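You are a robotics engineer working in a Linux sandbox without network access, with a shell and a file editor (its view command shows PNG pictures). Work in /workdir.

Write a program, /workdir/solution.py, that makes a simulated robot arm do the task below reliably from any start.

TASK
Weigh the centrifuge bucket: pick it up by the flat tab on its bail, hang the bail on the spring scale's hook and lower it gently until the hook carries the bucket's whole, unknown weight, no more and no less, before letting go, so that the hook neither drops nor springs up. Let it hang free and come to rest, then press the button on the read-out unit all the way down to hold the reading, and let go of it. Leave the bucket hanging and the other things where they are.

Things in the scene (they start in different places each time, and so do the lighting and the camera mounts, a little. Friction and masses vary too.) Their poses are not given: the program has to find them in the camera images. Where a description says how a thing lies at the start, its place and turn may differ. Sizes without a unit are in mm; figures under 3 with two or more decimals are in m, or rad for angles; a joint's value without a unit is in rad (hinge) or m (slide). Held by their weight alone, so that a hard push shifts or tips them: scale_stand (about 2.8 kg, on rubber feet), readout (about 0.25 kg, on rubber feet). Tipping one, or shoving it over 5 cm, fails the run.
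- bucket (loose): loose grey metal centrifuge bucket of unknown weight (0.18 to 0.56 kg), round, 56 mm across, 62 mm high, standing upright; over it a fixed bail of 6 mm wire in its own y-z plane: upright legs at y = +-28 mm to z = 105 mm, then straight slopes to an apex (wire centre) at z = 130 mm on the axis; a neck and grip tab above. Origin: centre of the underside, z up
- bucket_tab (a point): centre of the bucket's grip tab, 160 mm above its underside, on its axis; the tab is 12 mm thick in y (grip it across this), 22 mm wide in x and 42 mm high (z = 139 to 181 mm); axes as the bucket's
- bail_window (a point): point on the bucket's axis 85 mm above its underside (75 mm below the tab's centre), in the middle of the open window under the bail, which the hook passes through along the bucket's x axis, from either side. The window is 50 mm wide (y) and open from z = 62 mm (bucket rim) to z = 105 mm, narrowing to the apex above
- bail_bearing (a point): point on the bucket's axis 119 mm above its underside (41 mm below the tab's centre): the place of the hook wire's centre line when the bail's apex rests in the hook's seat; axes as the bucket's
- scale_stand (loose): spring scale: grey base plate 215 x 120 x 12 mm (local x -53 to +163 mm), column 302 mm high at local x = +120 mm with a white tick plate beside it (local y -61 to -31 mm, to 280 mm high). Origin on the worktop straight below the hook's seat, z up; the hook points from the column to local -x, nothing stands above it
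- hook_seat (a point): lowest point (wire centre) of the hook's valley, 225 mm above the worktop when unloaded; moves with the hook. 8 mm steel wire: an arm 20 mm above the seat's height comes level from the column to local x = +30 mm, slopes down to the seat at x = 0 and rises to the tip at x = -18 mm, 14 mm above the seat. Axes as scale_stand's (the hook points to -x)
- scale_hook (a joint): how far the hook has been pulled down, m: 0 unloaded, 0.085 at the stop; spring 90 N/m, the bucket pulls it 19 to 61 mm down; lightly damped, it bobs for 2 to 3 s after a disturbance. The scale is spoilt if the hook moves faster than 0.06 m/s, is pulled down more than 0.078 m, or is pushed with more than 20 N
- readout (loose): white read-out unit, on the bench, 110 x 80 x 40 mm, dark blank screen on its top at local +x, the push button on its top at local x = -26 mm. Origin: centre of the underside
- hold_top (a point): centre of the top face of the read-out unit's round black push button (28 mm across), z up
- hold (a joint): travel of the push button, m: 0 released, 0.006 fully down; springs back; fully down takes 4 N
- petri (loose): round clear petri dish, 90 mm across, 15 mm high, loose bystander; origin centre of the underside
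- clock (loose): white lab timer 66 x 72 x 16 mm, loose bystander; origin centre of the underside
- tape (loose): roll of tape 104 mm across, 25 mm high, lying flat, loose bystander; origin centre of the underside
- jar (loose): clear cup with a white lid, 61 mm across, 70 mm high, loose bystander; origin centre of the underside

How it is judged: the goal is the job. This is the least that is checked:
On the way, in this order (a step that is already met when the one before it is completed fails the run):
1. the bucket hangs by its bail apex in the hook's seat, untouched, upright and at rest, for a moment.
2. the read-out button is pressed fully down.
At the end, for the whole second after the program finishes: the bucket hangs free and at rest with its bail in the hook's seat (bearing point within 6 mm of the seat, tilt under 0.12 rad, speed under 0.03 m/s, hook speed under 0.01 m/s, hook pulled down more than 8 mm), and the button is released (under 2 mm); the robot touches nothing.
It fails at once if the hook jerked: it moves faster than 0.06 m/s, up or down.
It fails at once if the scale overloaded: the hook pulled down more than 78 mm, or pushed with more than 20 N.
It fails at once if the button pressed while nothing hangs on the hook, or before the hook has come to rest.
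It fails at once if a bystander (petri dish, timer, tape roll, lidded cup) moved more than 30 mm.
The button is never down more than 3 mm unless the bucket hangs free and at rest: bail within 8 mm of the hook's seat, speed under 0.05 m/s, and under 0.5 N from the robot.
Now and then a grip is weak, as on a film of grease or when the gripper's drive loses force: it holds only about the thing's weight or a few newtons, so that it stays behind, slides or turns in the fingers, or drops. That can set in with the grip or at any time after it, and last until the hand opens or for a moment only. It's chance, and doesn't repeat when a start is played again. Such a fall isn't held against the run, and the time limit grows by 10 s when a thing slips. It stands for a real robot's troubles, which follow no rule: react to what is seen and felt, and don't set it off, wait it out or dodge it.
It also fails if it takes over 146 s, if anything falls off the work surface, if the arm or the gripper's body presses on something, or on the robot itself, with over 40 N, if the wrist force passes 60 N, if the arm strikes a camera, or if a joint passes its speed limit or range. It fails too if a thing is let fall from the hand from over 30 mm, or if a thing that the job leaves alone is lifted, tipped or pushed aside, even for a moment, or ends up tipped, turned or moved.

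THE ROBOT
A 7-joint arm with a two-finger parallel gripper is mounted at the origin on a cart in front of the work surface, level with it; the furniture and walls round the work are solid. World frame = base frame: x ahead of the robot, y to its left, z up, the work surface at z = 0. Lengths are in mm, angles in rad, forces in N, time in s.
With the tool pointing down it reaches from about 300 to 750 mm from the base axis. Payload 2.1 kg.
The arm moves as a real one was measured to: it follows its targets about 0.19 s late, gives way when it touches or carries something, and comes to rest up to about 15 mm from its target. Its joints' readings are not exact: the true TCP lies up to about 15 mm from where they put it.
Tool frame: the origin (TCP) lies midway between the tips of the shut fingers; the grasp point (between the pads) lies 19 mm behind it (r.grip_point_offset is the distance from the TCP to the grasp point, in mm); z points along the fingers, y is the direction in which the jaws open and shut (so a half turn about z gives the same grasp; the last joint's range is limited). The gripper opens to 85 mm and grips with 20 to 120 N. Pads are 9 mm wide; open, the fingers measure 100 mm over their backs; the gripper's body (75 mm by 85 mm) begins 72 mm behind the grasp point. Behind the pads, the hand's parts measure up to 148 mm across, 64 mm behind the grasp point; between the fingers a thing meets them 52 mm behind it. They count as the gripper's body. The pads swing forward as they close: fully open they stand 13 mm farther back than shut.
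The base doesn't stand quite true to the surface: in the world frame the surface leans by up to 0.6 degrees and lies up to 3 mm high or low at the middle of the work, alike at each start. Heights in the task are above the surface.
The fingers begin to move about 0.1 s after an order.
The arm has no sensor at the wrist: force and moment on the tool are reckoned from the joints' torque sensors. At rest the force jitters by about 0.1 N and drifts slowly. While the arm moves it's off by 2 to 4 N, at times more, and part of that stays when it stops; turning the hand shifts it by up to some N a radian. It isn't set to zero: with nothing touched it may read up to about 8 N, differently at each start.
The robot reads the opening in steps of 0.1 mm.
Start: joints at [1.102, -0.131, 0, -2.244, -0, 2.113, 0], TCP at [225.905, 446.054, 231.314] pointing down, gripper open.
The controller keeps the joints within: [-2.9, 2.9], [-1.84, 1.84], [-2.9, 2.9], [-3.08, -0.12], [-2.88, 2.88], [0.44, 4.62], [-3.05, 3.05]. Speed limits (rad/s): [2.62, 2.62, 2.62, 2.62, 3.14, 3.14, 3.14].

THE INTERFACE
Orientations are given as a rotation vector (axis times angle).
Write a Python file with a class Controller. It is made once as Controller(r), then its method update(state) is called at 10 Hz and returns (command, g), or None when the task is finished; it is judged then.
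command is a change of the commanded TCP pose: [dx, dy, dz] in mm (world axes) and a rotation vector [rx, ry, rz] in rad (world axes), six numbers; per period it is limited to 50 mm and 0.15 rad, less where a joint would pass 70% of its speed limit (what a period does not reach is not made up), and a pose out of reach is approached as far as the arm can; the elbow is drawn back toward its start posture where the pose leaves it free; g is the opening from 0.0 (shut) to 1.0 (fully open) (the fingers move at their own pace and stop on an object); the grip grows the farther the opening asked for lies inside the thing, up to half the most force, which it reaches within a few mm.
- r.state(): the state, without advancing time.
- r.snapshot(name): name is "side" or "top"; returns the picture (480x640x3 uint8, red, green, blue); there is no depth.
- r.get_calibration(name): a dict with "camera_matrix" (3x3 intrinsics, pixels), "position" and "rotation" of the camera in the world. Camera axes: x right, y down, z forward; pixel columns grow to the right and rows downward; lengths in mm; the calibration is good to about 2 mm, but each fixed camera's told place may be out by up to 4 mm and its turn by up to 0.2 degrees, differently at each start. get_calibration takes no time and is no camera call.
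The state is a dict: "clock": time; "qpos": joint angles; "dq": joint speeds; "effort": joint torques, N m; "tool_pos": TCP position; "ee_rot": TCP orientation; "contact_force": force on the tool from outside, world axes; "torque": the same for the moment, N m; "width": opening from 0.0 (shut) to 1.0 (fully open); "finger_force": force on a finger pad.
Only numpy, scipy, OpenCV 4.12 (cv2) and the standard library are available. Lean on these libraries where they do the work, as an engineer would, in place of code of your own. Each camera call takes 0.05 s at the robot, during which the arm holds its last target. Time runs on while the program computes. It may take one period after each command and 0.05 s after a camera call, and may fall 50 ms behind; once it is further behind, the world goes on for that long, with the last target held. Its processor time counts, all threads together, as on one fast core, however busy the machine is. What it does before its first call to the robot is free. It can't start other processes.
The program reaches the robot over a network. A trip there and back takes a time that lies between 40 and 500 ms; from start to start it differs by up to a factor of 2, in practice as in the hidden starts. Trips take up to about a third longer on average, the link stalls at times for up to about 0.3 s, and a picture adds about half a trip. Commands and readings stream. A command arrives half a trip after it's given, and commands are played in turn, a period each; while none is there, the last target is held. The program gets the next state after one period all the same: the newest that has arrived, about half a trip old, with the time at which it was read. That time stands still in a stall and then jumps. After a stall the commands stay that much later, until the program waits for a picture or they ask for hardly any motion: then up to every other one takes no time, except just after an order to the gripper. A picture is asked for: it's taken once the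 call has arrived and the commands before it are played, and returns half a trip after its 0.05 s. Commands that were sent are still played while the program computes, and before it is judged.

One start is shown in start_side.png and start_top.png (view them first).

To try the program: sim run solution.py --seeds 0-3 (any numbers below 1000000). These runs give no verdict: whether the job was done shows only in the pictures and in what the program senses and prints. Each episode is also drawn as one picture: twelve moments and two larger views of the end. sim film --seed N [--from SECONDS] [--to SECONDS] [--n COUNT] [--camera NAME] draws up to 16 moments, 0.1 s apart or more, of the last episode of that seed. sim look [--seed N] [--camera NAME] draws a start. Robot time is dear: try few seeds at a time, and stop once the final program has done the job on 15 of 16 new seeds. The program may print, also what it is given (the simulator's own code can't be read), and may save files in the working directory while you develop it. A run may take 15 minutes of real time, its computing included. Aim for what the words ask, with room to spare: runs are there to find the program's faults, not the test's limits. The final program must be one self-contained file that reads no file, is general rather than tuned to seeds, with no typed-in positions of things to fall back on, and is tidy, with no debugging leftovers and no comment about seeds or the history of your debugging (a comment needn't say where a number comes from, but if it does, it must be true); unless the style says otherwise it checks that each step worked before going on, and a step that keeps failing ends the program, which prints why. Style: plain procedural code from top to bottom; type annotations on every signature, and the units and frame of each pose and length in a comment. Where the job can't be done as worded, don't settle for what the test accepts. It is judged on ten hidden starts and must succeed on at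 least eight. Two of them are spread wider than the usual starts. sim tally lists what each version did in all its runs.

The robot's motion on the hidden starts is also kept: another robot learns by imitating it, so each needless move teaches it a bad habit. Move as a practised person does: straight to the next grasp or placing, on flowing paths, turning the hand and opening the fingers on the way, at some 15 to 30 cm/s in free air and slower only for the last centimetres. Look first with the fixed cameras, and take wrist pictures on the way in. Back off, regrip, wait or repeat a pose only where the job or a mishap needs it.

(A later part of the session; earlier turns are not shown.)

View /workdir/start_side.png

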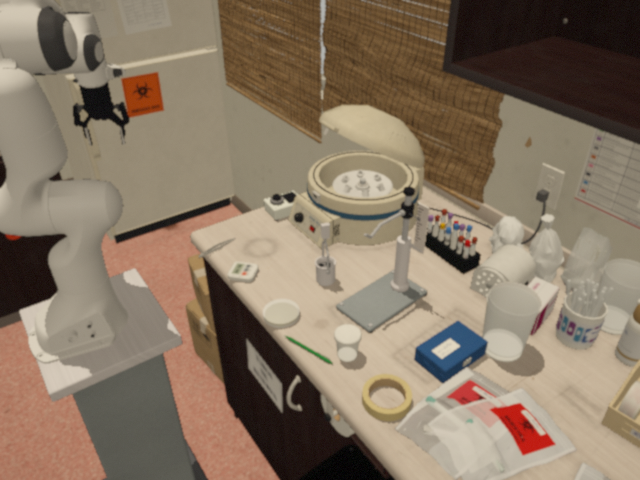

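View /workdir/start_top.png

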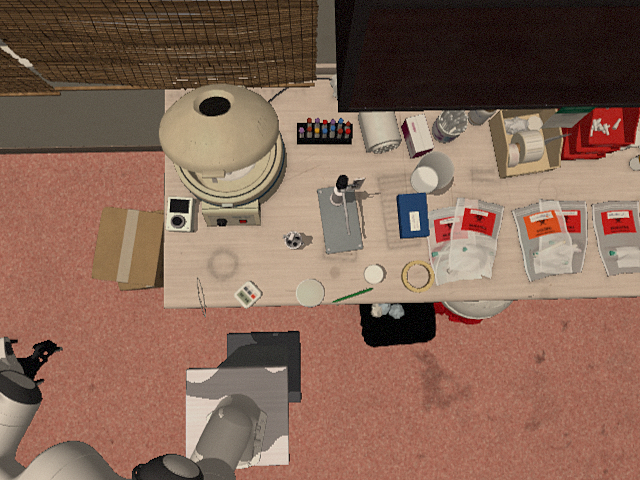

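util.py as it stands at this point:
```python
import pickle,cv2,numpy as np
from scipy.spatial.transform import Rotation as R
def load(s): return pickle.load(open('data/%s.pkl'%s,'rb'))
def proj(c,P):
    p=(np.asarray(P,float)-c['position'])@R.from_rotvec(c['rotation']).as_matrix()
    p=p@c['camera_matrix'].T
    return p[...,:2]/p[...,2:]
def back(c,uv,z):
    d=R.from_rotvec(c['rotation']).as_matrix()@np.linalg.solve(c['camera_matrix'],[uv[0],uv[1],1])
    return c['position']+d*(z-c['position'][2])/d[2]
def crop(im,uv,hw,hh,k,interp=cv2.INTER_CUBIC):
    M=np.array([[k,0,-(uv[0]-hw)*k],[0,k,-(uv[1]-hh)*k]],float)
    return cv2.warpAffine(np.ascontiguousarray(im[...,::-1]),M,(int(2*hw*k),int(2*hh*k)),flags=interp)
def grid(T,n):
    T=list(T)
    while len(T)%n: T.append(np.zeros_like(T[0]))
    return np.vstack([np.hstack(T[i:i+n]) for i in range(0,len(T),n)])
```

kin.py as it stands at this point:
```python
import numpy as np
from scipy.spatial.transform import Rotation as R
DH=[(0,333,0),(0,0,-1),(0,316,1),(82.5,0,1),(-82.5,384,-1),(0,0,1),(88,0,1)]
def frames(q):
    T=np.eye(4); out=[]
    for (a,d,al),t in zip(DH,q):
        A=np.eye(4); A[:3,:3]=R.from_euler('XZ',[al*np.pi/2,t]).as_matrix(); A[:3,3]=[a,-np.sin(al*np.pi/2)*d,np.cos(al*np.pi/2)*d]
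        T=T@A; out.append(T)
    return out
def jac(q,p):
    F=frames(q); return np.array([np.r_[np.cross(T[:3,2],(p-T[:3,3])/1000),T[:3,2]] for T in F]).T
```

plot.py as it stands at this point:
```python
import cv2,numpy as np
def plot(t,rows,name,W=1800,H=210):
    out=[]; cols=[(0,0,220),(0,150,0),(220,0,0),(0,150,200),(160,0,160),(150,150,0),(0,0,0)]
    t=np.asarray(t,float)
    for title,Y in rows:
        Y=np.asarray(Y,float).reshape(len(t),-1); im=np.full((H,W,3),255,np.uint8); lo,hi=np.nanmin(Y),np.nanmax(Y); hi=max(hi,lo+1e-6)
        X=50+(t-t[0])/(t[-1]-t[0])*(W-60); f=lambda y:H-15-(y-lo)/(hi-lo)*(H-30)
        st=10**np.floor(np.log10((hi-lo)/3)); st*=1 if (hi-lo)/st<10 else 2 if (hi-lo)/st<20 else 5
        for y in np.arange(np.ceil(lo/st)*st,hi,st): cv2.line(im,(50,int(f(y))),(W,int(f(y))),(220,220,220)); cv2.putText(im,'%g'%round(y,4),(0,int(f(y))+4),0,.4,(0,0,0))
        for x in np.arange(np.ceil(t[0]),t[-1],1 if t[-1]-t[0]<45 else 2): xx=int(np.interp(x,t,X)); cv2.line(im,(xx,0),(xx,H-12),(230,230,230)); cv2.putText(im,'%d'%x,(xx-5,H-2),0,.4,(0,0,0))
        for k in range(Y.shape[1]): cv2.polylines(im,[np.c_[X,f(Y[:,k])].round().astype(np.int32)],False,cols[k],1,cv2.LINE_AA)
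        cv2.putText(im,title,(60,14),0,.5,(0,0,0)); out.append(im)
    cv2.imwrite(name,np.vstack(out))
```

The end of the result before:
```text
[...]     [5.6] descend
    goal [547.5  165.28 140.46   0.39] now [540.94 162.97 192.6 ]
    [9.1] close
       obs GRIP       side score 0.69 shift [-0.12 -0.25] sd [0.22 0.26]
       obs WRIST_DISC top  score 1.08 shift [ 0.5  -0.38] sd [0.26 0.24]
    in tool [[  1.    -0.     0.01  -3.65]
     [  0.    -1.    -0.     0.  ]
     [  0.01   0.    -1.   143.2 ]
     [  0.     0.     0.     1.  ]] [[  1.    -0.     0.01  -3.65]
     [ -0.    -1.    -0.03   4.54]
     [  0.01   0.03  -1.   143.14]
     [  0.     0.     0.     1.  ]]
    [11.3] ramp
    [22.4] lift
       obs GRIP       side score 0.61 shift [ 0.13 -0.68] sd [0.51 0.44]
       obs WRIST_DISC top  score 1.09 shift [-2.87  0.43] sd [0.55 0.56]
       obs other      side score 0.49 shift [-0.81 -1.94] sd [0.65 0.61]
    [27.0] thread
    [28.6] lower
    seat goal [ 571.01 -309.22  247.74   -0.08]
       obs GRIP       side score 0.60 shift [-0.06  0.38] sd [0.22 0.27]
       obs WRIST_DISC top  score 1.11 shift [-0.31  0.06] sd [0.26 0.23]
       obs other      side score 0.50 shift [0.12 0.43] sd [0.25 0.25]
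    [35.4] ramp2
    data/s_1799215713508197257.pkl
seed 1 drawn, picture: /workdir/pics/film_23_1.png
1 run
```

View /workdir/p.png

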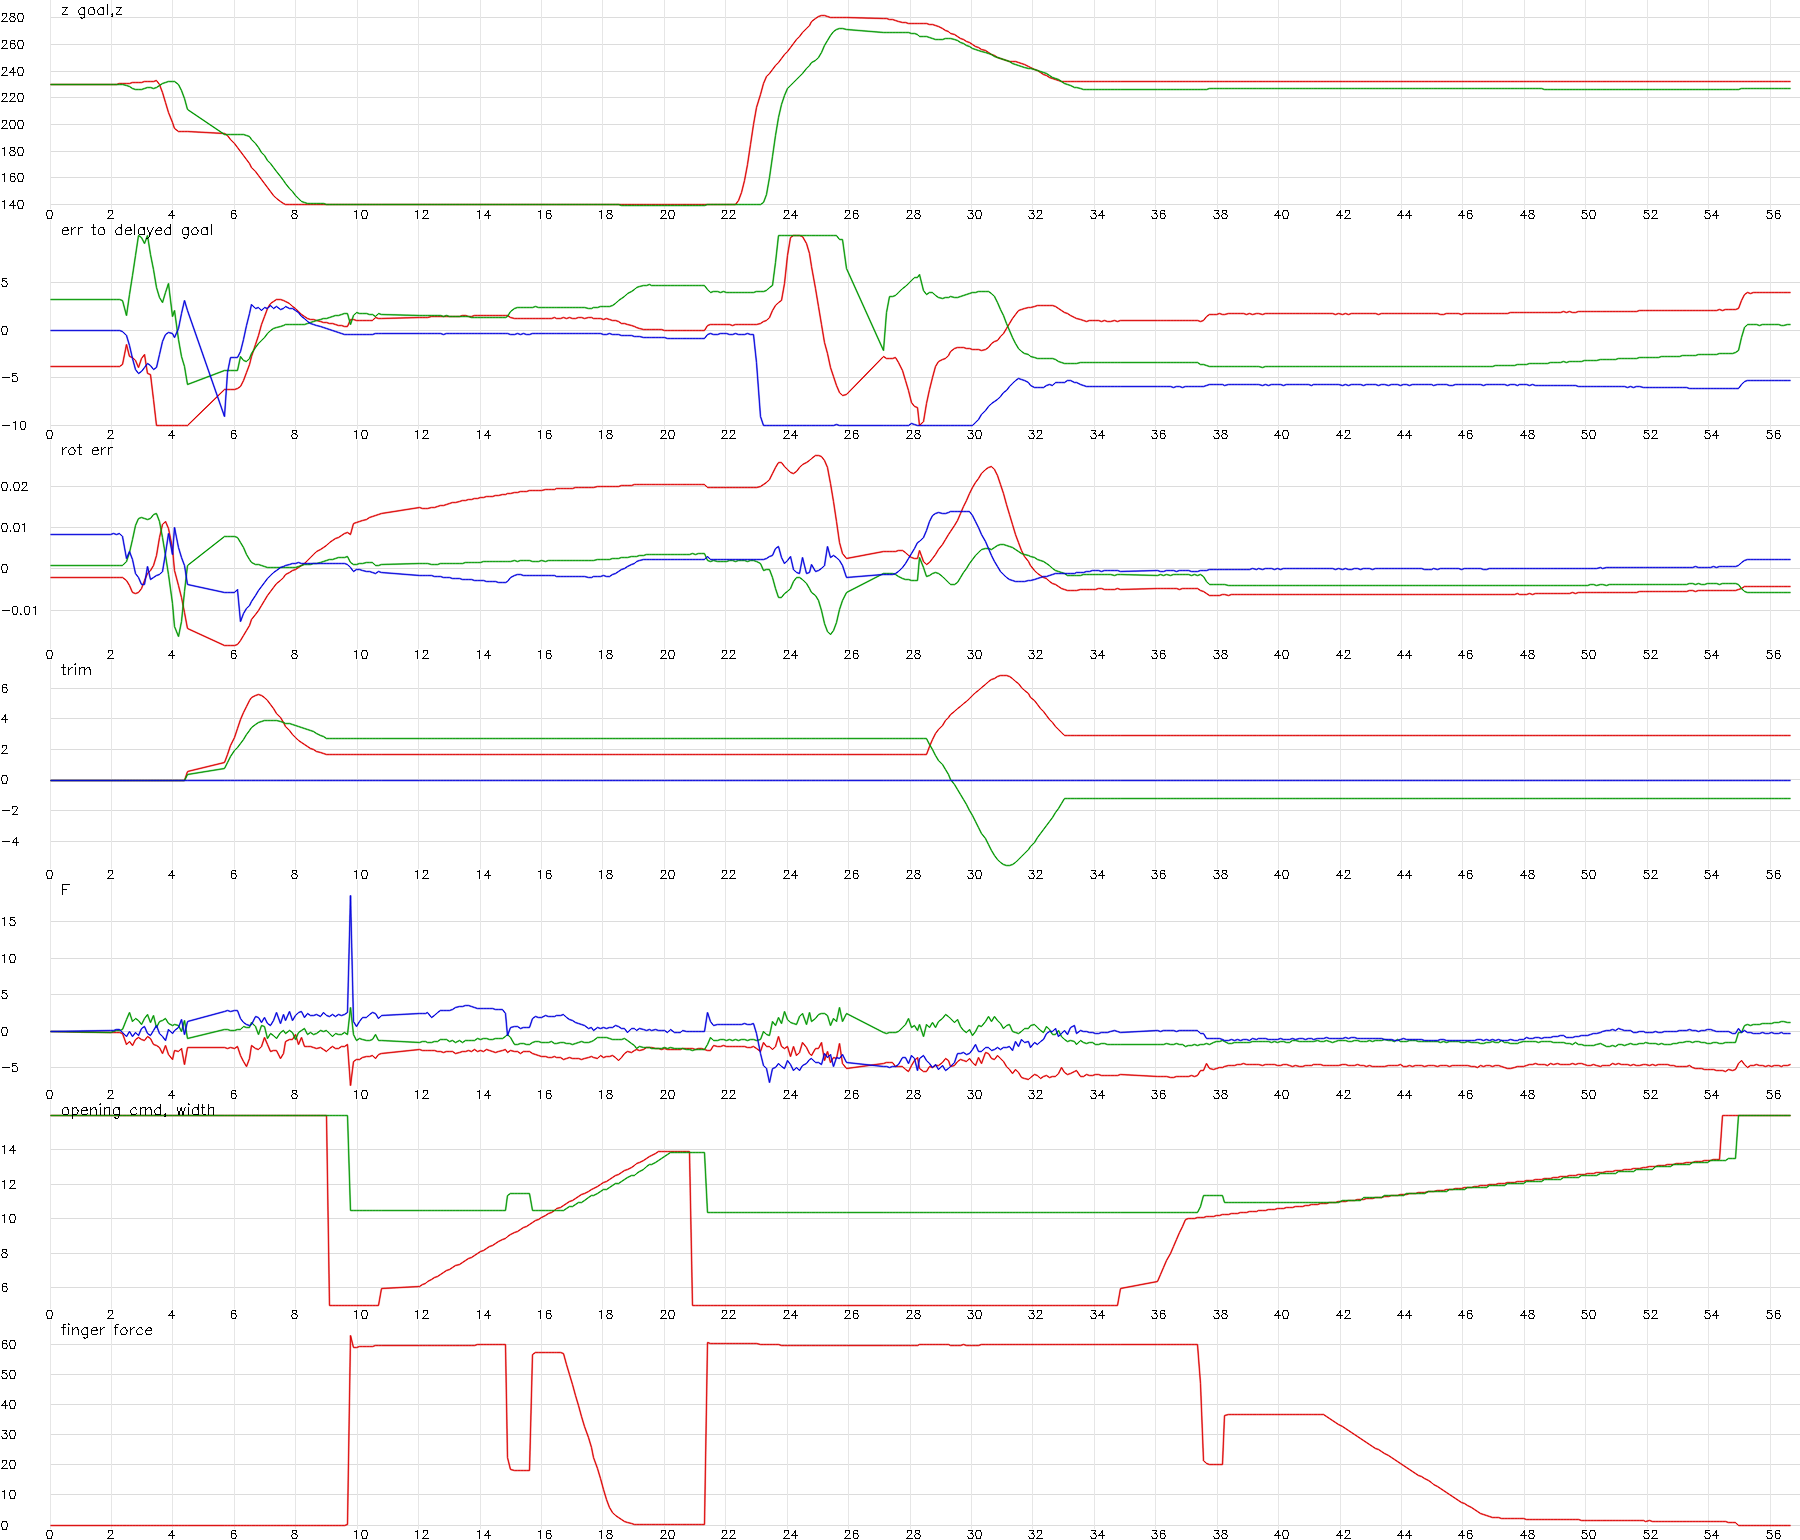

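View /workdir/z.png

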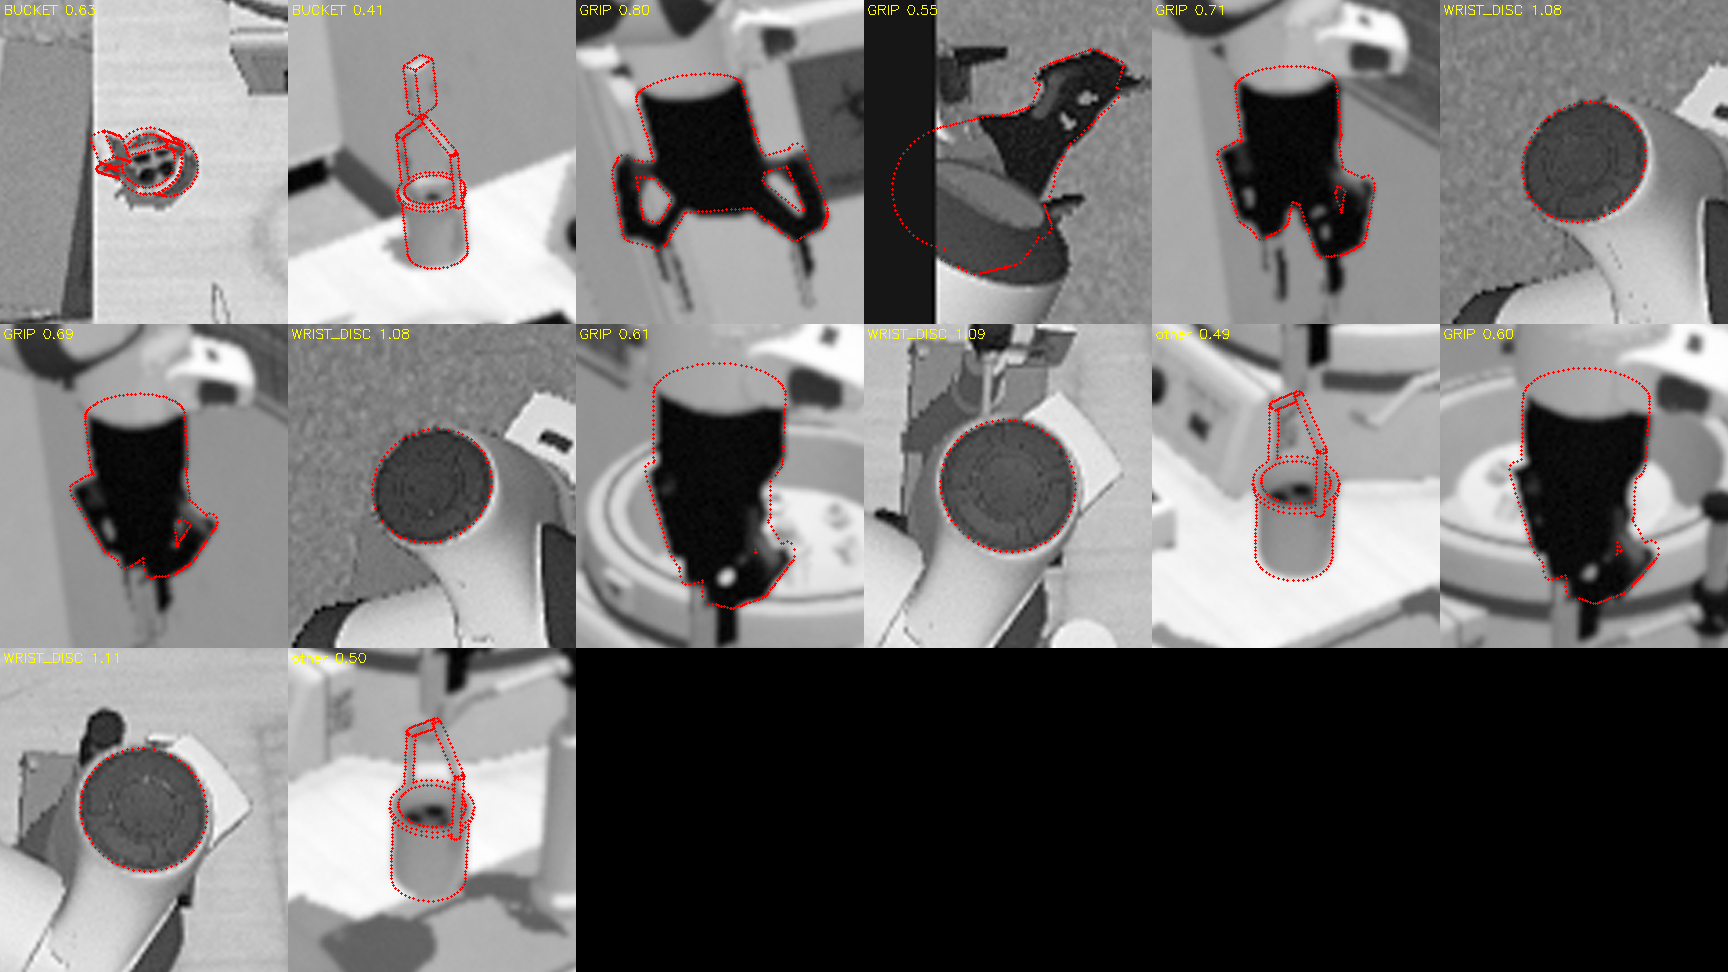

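```bash
cd /workdir; python3 - <<'E'
from util import *
np.set_printoptions(suppress=True,precision=2,linewidth=200)
L=load('e2_1')['log']
for a,b,st in ((14.4,16,1),(17.4,19.6,1),(36.8,38.6,1),(45.5,55.5,2)):
    for l in [l for l in L if a<l['clock']<b][::st]: print('%.2f cmd %.2f w %.2f ff %.2f'%(l['clock'],l['opening'],l['width']*85,l['finger_force']),l['contact_force'],l['tool_pos'])
    print()
E
cat > arm.py <<'E'
from util import *; from kin import *; from plot import plot
np.set_printoptions(suppress=True,precision=3,linewidth=200)
L,P=load('exp1'); q0=np.array([1.102,-0.131,0,-2.244,0,2.113,0])
def fk(q):
    T=frames(q)[-1]; return T[:3,3]+T[:3,2]*298.426,T[:3,:3]
def ik(q,p,Rm,al,mode):
    q=q.copy()
    for it in range(3):
        pp,RR=fk(q); J=jac(q,pp); e=np.r_[(p-pp)/1000,R.from_matrix(Rm@RR.T).as_rotvec()]; Jp=np.linalg.pinv(J); q=q+Jp@e
        if it==0:
            d=q0-q
            if mode: d=d*np.array([0,0,1,0,0,0,0])
            q=q+al*(np.eye(7)-Jp@J)@d
    return q
t=np.array([l['clock'] for l in L]); Q=np.array([l['qpos'] for l in L])
rows=[]
for al,mode in ((.04,0),(.08,1)):
    q=L[0]['qpos'].copy(); D=[]
    for i,l in enumerate(L):
        if i and t[i]-t[i-1]>.9:
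            for _ in range(int((t[i]-t[i-1])*10)-1): q=ik(q,L[i-1]['cmd'],R.from_rotvec(L[i-1]['cR']).as_matrix(),al,mode)
        q=ik(q,l['cmd'],R.from_rotvec(l['cR']).as_matrix(),al,mode); D.append(q)
    D=np.array(D); rows.append(('q3 model vs meas',np.c_[D[:,2],Q[:,2]]))
Dd=np.vstack([D[:1]]*7+[D[:-7]]); E=(Q-Dd).clip(-.03,.03)
plot(t,rows+[('q5',np.c_[D[:,4],Q[:,4]]),('e1+e3',((Q-Dd)[:,0]+(Q-Dd)[:,2]).clip(-.02,.02)),('e2,e4',E[:,[1,3]].clip(-.015,.015)),('e5,e6,e7',E[:,4:])],'p.png',H=250)
E
python3 arm.py
```

View /workdir/p.png

View /workdir/pics/film_23_1.png

```text
14.48 cmd 8.60 w 10.51 ff 60.06 [-3.23 -3.22  2.6 ] [549.05 166.61 140.11]
14.60 cmd 8.70 w 10.51 ff 60.06 [-3.07 -3.18  2.62] [549.08 166.63 140.11]
14.70 cmd 8.80 w 10.51 ff 60.06 [-2.95 -3.12  2.65] [549.08 166.61 140.13]
14.80 cmd 8.90 w 10.51 ff 60.21 [-2.82 -2.94  2.11] [549.11 166.61 140.12]
14.89 cmd 9.00 w 11.35 ff 22.54 [-3.23 -2.6  -1.  ] [549.07 166.77 140.1 ]
14.99 cmd 9.10 w 11.47 ff 18.58 [-2.89 -3.07  0.11] [548.89 167.28 140.08]
15.10 cmd 9.20 w 11.47 ff 18.44 [-3.11 -3.99  0.21] [548.77 167.62 140.08]
15.20 cmd 9.30 w 11.47 ff 18.42 [-3.08 -4.01  0.22] [548.76 167.72 140.1 ]
15.30 cmd 9.40 w 11.47 ff 18.43 [-3.31 -3.8   0.01] [548.76 167.71 140.08]
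15.40 cmd 9.50 w 11.47 ff 18.42 [-3.07 -3.82  0.07] [548.78 167.67 140.11]
15.50 cmd 9.60 w 11.47 ff 18.42 [-3.03 -4.02  0.09] [548.75 167.68 140.08]
15.59 cmd 9.70 w 11.47 ff 18.42 [-3.12 -3.98  0.07] [548.74 167.69 140.07]
15.69 cmd 9.80 w 10.51 ff 56.84 [-3.34 -3.75  1.34] [548.8  167.7  140.14]
15.80 cmd 9.90 w 10.51 ff 57.62 [-3.53 -3.63  1.57] [548.79 167.77 140.15]
15.90 cmd 10.00 w 10.51 ff 57.62 [-3.66 -3.57  1.55] [548.79 167.75 140.14]

17.50 cmd 11.60 w 11.23 ff 29.38 [-3.86 -3.71  0.05] [548.83 167.61 140.13]
17.60 cmd 11.70 w 11.35 ff 25.97 [-3.74 -3.59  0.19] [548.83 167.61 140.12]
17.69 cmd 11.80 w 11.35 ff 22.56 [-3.85 -3.39 -0.24] [548.79 167.71 140.13]
17.80 cmd 11.90 w 11.47 ff 19.06 [-4.  -3.1  0.1] [548.75 167.74 140.09]
17.90 cmd 12.00 w 11.59 ff 15.55 [-3.7  -3.03  0.04] [548.75 167.76 140.09]
18.00 cmd 12.10 w 11.70 ff 12.08 [-3.89 -3.04  0.19] [548.7  167.8  140.07]
18.10 cmd 12.20 w 11.70 ff 8.64 [-3.81 -3.04  0.04] [548.71 167.78 140.08]
18.20 cmd 12.30 w 11.82 ff 5.86 [-3.81 -3.18  0.18] [548.71 167.8  140.09]
18.30 cmd 12.40 w 11.94 ff 4.24 [-3.58 -3.29  0.14] [548.59 167.96 140.  ]
18.39 cmd 12.50 w 12.06 ff 3.35 [-3.85 -3.25  0.41] [548.51 168.18 140.02]
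18.49 cmd 12.60 w 12.06 ff 2.66 [-4.27 -3.24  0.22] [548.41 168.43 140.  ]
18.60 cmd 12.70 w 12.18 ff 2.05 [-3.97 -3.24 -0.03] [548.26 168.67 139.92]
18.68 cmd 12.80 w 12.30 ff 1.47 [-3.41 -3.22  0.01] [548.21 168.86 139.92]
18.80 cmd 12.90 w 12.42 ff 1.09 [-3.07 -3.49 -0.54] [548.12 169.16 139.94]
18.90 cmd 13.00 w 12.54 ff 0.76 [-3.18 -3.86 -0.08] [547.99 169.37 139.88]
19.00 cmd 13.10 w 12.54 ff 0.47 [-2.95 -4.12 -0.06] [547.9  169.59 139.87]
19.09 cmd 13.20 w 12.66 ff 0.24 [-2.86 -4.49 -0.31] [547.78 169.77 139.82]
19.19 cmd 13.30 w 12.78 ff 0.20 [-2.98 -4.21 -0.02] [547.69 169.94 139.78]
19.30 cmd 13.40 w 12.90 ff 0.21 [-2.77 -4.35 -0.18] [547.62 170.03 139.73]
19.40 cmd 13.50 w 13.02 ff 0.21 [-2.48 -4.36 -0.23] [547.59 170.07 139.72]
19.49 cmd 13.60 w 13.14 ff 0.20 [-2.47 -4.44 -0.12] [547.58 170.08 139.72]
19.58 cmd 13.70 w 13.14 ff 0.20 [-2.56 -4.49 -0.22] [547.59 170.04 139.72]

36.84 cmd 9.60 w 10.39 ff 60.31 [-6.54 -3.98 -0.29] [ 572.02 -312.56  226.79]
36.95 cmd 10.00 w 10.39 ff 60.31 [-6.46 -4.21 -0.35] [ 572.02 -312.59  226.83]
37.04 cmd 10.02 w 10.39 ff 60.31 [-6.49 -4.11 -0.26] [ 572.03 -312.58  226.8 ]
37.15 cmd 10.04 w 10.39 ff 60.32 [-6.42 -4.08 -0.28] [ 572.04 -312.59  226.84]
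37.25 cmd 10.06 w 10.39 ff 60.31 [-6.48 -4.04 -0.25] [ 572.02 -312.59  226.81]
37.35 cmd 10.08 w 10.39 ff 60.31 [-6.43 -4.14 -0.25] [ 572.03 -312.59  226.81]
37.45 cmd 10.10 w 10.75 ff 47.38 [-5.67 -4.   -0.74] [ 571.98 -312.77  226.83]
37.55 cmd 10.12 w 11.35 ff 21.55 [-5.69 -4.01 -0.65] [ 572.11 -312.82  226.84]
37.64 cmd 10.14 w 11.35 ff 20.47 [-4.71 -3.86 -1.43] [ 572.45 -312.95  226.95]
37.75 cmd 10.16 w 11.35 ff 20.36 [-5.43 -3.98 -1.42] [ 572.73 -313.    227.02]
37.85 cmd 10.18 w 11.35 ff 20.36 [-5.56 -3.7  -1.42] [ 572.73 -313.03  227.03]
37.95 cmd 10.20 w 11.35 ff 20.36 [-5.47 -3.52 -1.33] [ 572.72 -313.    227.02]
38.05 cmd 10.22 w 11.35 ff 20.36 [-5.26 -3.52 -1.37] [ 572.76 -312.99  227.06]
38.15 cmd 10.24 w 11.35 ff 20.36 [-5.26 -3.48 -1.46] [ 572.74 -313.01  227.05]
38.23 cmd 10.26 w 10.99 ff 36.63 [-5.09 -3.57 -1.65] [ 572.75 -313.    227.  ]
38.34 cmd 10.28 w 10.99 ff 36.94 [-5.02 -3.8  -1.68] [ 572.77 -313.04  227.03]
38.45 cmd 10.30 w 10.99 ff 36.94 [-4.99 -3.89 -1.57] [ 572.75 -313.03  227.03]
38.55 cmd 10.32 w 10.99 ff 36.94 [-5.02 -3.74 -1.63] [ 572.76 -313.02  227.01]

45.55 cmd 11.72 w 11.70 ff 10.34 [-5.08 -3.62 -1.65] [ 572.76 -313.03  227.01]
45.75 cmd 11.76 w 11.70 ff 9.05 [-4.99 -3.65 -1.66] [ 572.78 -313.01  227.01]
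45.95 cmd 11.80 w 11.70 ff 7.78 [-5.06 -3.73 -1.62] [ 572.75 -313.04  227.01]
46.15 cmd 11.84 w 11.82 ff 6.50 [-5.04 -3.64 -1.72] [ 572.77 -313.01  227.02]
46.35 cmd 11.88 w 11.82 ff 5.26 [-5.1  -3.77 -1.63] [ 572.77 -313.05  227.04]
46.55 cmd 11.92 w 11.82 ff 4.14 [-5.02 -3.83 -1.57] [ 572.77 -313.01  227.03]
46.75 cmd 11.96 w 11.82 ff 3.30 [-5.04 -3.72 -1.53] [ 572.76 -313.02  227.02]
46.94 cmd 12.00 w 11.94 ff 2.82 [-5.08 -3.63 -1.56] [ 572.79 -312.96  227.01]
47.15 cmd 12.04 w 11.94 ff 2.56 [-5.02 -3.66 -1.59] [ 572.81 -312.91  227.01]
47.35 cmd 12.08 w 11.94 ff 2.44 [-5.23 -3.71 -1.66] [ 572.83 -312.91  227.04]
47.55 cmd 12.12 w 12.06 ff 2.33 [-5.35 -3.84 -1.57] [ 572.86 -312.89  227.05]
47.75 cmd 12.16 w 12.06 ff 2.26 [-5.12 -3.88 -1.64] [ 572.88 -312.8   227.  ]
47.95 cmd 12.20 w 12.06 ff 2.19 [-5.14 -3.56 -1.51] [ 572.88 -312.83  227.02]
48.15 cmd 12.24 w 12.18 ff 2.14 [-4.93 -3.64 -1.33] [ 572.93 -312.72  227.01]
48.35 cmd 12.28 w 12.18 ff 2.10 [-4.79 -3.62 -1.28] [ 572.93 -312.7   226.99]
48.55 cmd 12.32 w 12.18 ff 2.06 [-4.81 -3.64 -1.34] [ 572.92 -312.68  226.98]
48.73 cmd 12.36 w 12.30 ff 1.94 [-4.96 -3.62 -1.26] [ 572.93 -312.64  226.96]
48.95 cmd 12.40 w 12.30 ff 1.98 [-4.9  -3.72 -1.12] [ 572.95 -312.61  226.97]
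49.15 cmd 12.44 w 12.30 ff 1.94 [-4.84 -3.74 -1.  ] [ 572.95 -312.57  226.95]
49.35 cmd 12.48 w 12.42 ff 1.90 [-4.88 -3.8  -1.19] [ 572.96 -312.55  226.94]
49.54 cmd 12.52 w 12.42 ff 1.84 [-4.77 -3.94 -1.26] [ 572.96 -312.49  226.91]
49.75 cmd 12.56 w 12.42 ff 1.84 [-4.69 -4.03 -1.08] [ 572.98 -312.45  226.9 ]
49.95 cmd 12.60 w 12.54 ff 1.81 [-4.82 -4.14 -0.98] [ 572.99 -312.41  226.89]
50.15 cmd 12.64 w 12.54 ff 1.79 [-5.02 -4.14 -0.86] [ 572.99 -312.4   226.88]
50.35 cmd 12.68 w 12.54 ff 1.76 [-5.05 -3.97 -0.67] [ 573.02 -312.34  226.88]
50.54 cmd 12.72 w 12.66 ff 1.69 [-5.01 -3.99 -0.42] [ 573.01 -312.32  226.88]
50.74 cmd 12.76 w 12.66 ff 1.66 [-4.99 -4.29 -0.26] [ 573.03 -312.28  226.85]
50.95 cmd 12.80 w 12.66 ff 1.67 [-4.85 -4.22 -0.28] [ 573.04 -312.24  226.83]
51.15 cmd 12.84 w 12.78 ff 1.62 [-4.83 -4.06 -0.17] [ 573.04 -312.21  226.81]
51.35 cmd 12.88 w 12.78 ff 1.60 [-4.93 -4.02 -0.31] [ 573.05 -312.17  226.8 ]
51.55 cmd 12.92 w 12.78 ff 1.58 [-4.89 -3.96 -0.55] [ 573.05 -312.15  226.79]
51.75 cmd 12.96 w 12.90 ff 1.55 [-4.97 -3.9  -0.45] [ 573.08 -312.09  226.8 ]
51.94 cmd 13.00 w 12.90 ff 1.49 [-4.88 -3.77 -0.54] [ 573.08 -312.05  226.78]
52.15 cmd 13.04 w 12.90 ff 1.49 [-4.88 -3.84 -0.58] [ 573.09 -312.06  226.77]
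52.35 cmd 13.08 w 13.02 ff 1.47 [-4.91 -4.01 -0.59] [ 573.07 -312.03  226.77]
52.55 cmd 13.12 w 13.02 ff 1.43 [-4.91 -3.94 -0.4 ] [ 573.1  -311.98  226.77]
52.75 cmd 13.16 w 13.02 ff 1.41 [-5.06 -3.99 -0.36] [ 573.1  -311.96  226.72]
52.95 cmd 13.20 w 13.14 ff 1.38 [-5.08 -3.86 -0.46] [ 573.1  -311.91  226.72]
53.15 cmd 13.24 w 13.14 ff 1.36 [-5.11 -3.77 -0.27] [ 573.13 -311.89  226.73]
53.35 cmd 13.28 w 13.14 ff 1.34 [-5.04 -3.61 -0.14] [ 573.11 -311.85  226.68]
53.55 cmd 13.32 w 13.26 ff 1.30 [-5.41 -3.52 -0.31] [ 573.13 -311.82  226.69]
53.75 cmd 13.36 w 13.26 ff 1.28 [-5.42 -3.72 -0.23] [ 573.14 -311.78  226.68]
53.95 cmd 13.40 w 13.26 ff 1.25 [-5.57 -3.79 -0.15] [ 573.14 -311.76  226.67]
54.15 cmd 13.44 w 13.38 ff 1.22 [-5.52 -3.79 -0.33] [ 573.14 -311.71  226.63]
54.35 cmd 13.48 w 13.38 ff 1.20 [-5.64 -3.83 -0.46] [ 573.19 -311.69  226.67]
54.55 cmd 40.00 w 13.38 ff 1.18 [-5.79 -3.78 -0.46] [ 573.18 -311.62  226.62]
54.75 cmd 40.00 w 13.50 ff 1.15 [-5.69 -3.7  -0.7 ] [ 573.18 -311.61  226.63]
54.95 cmd 40.00 w 19.47 ff 0.00 [-4.77 -2.32  0.04] [ 573.33 -311.35  226.68]
55.15 cmd 40.00 w 40.01 ff 0.00 [-4.81 -1.43 -0.23] [ 574.8  -308.92  227.37]
55.35 cmd 40.00 w 40.01 ff 0.00 [-4.98 -1.4  -0.54] [ 574.96 -308.64  227.48]
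```

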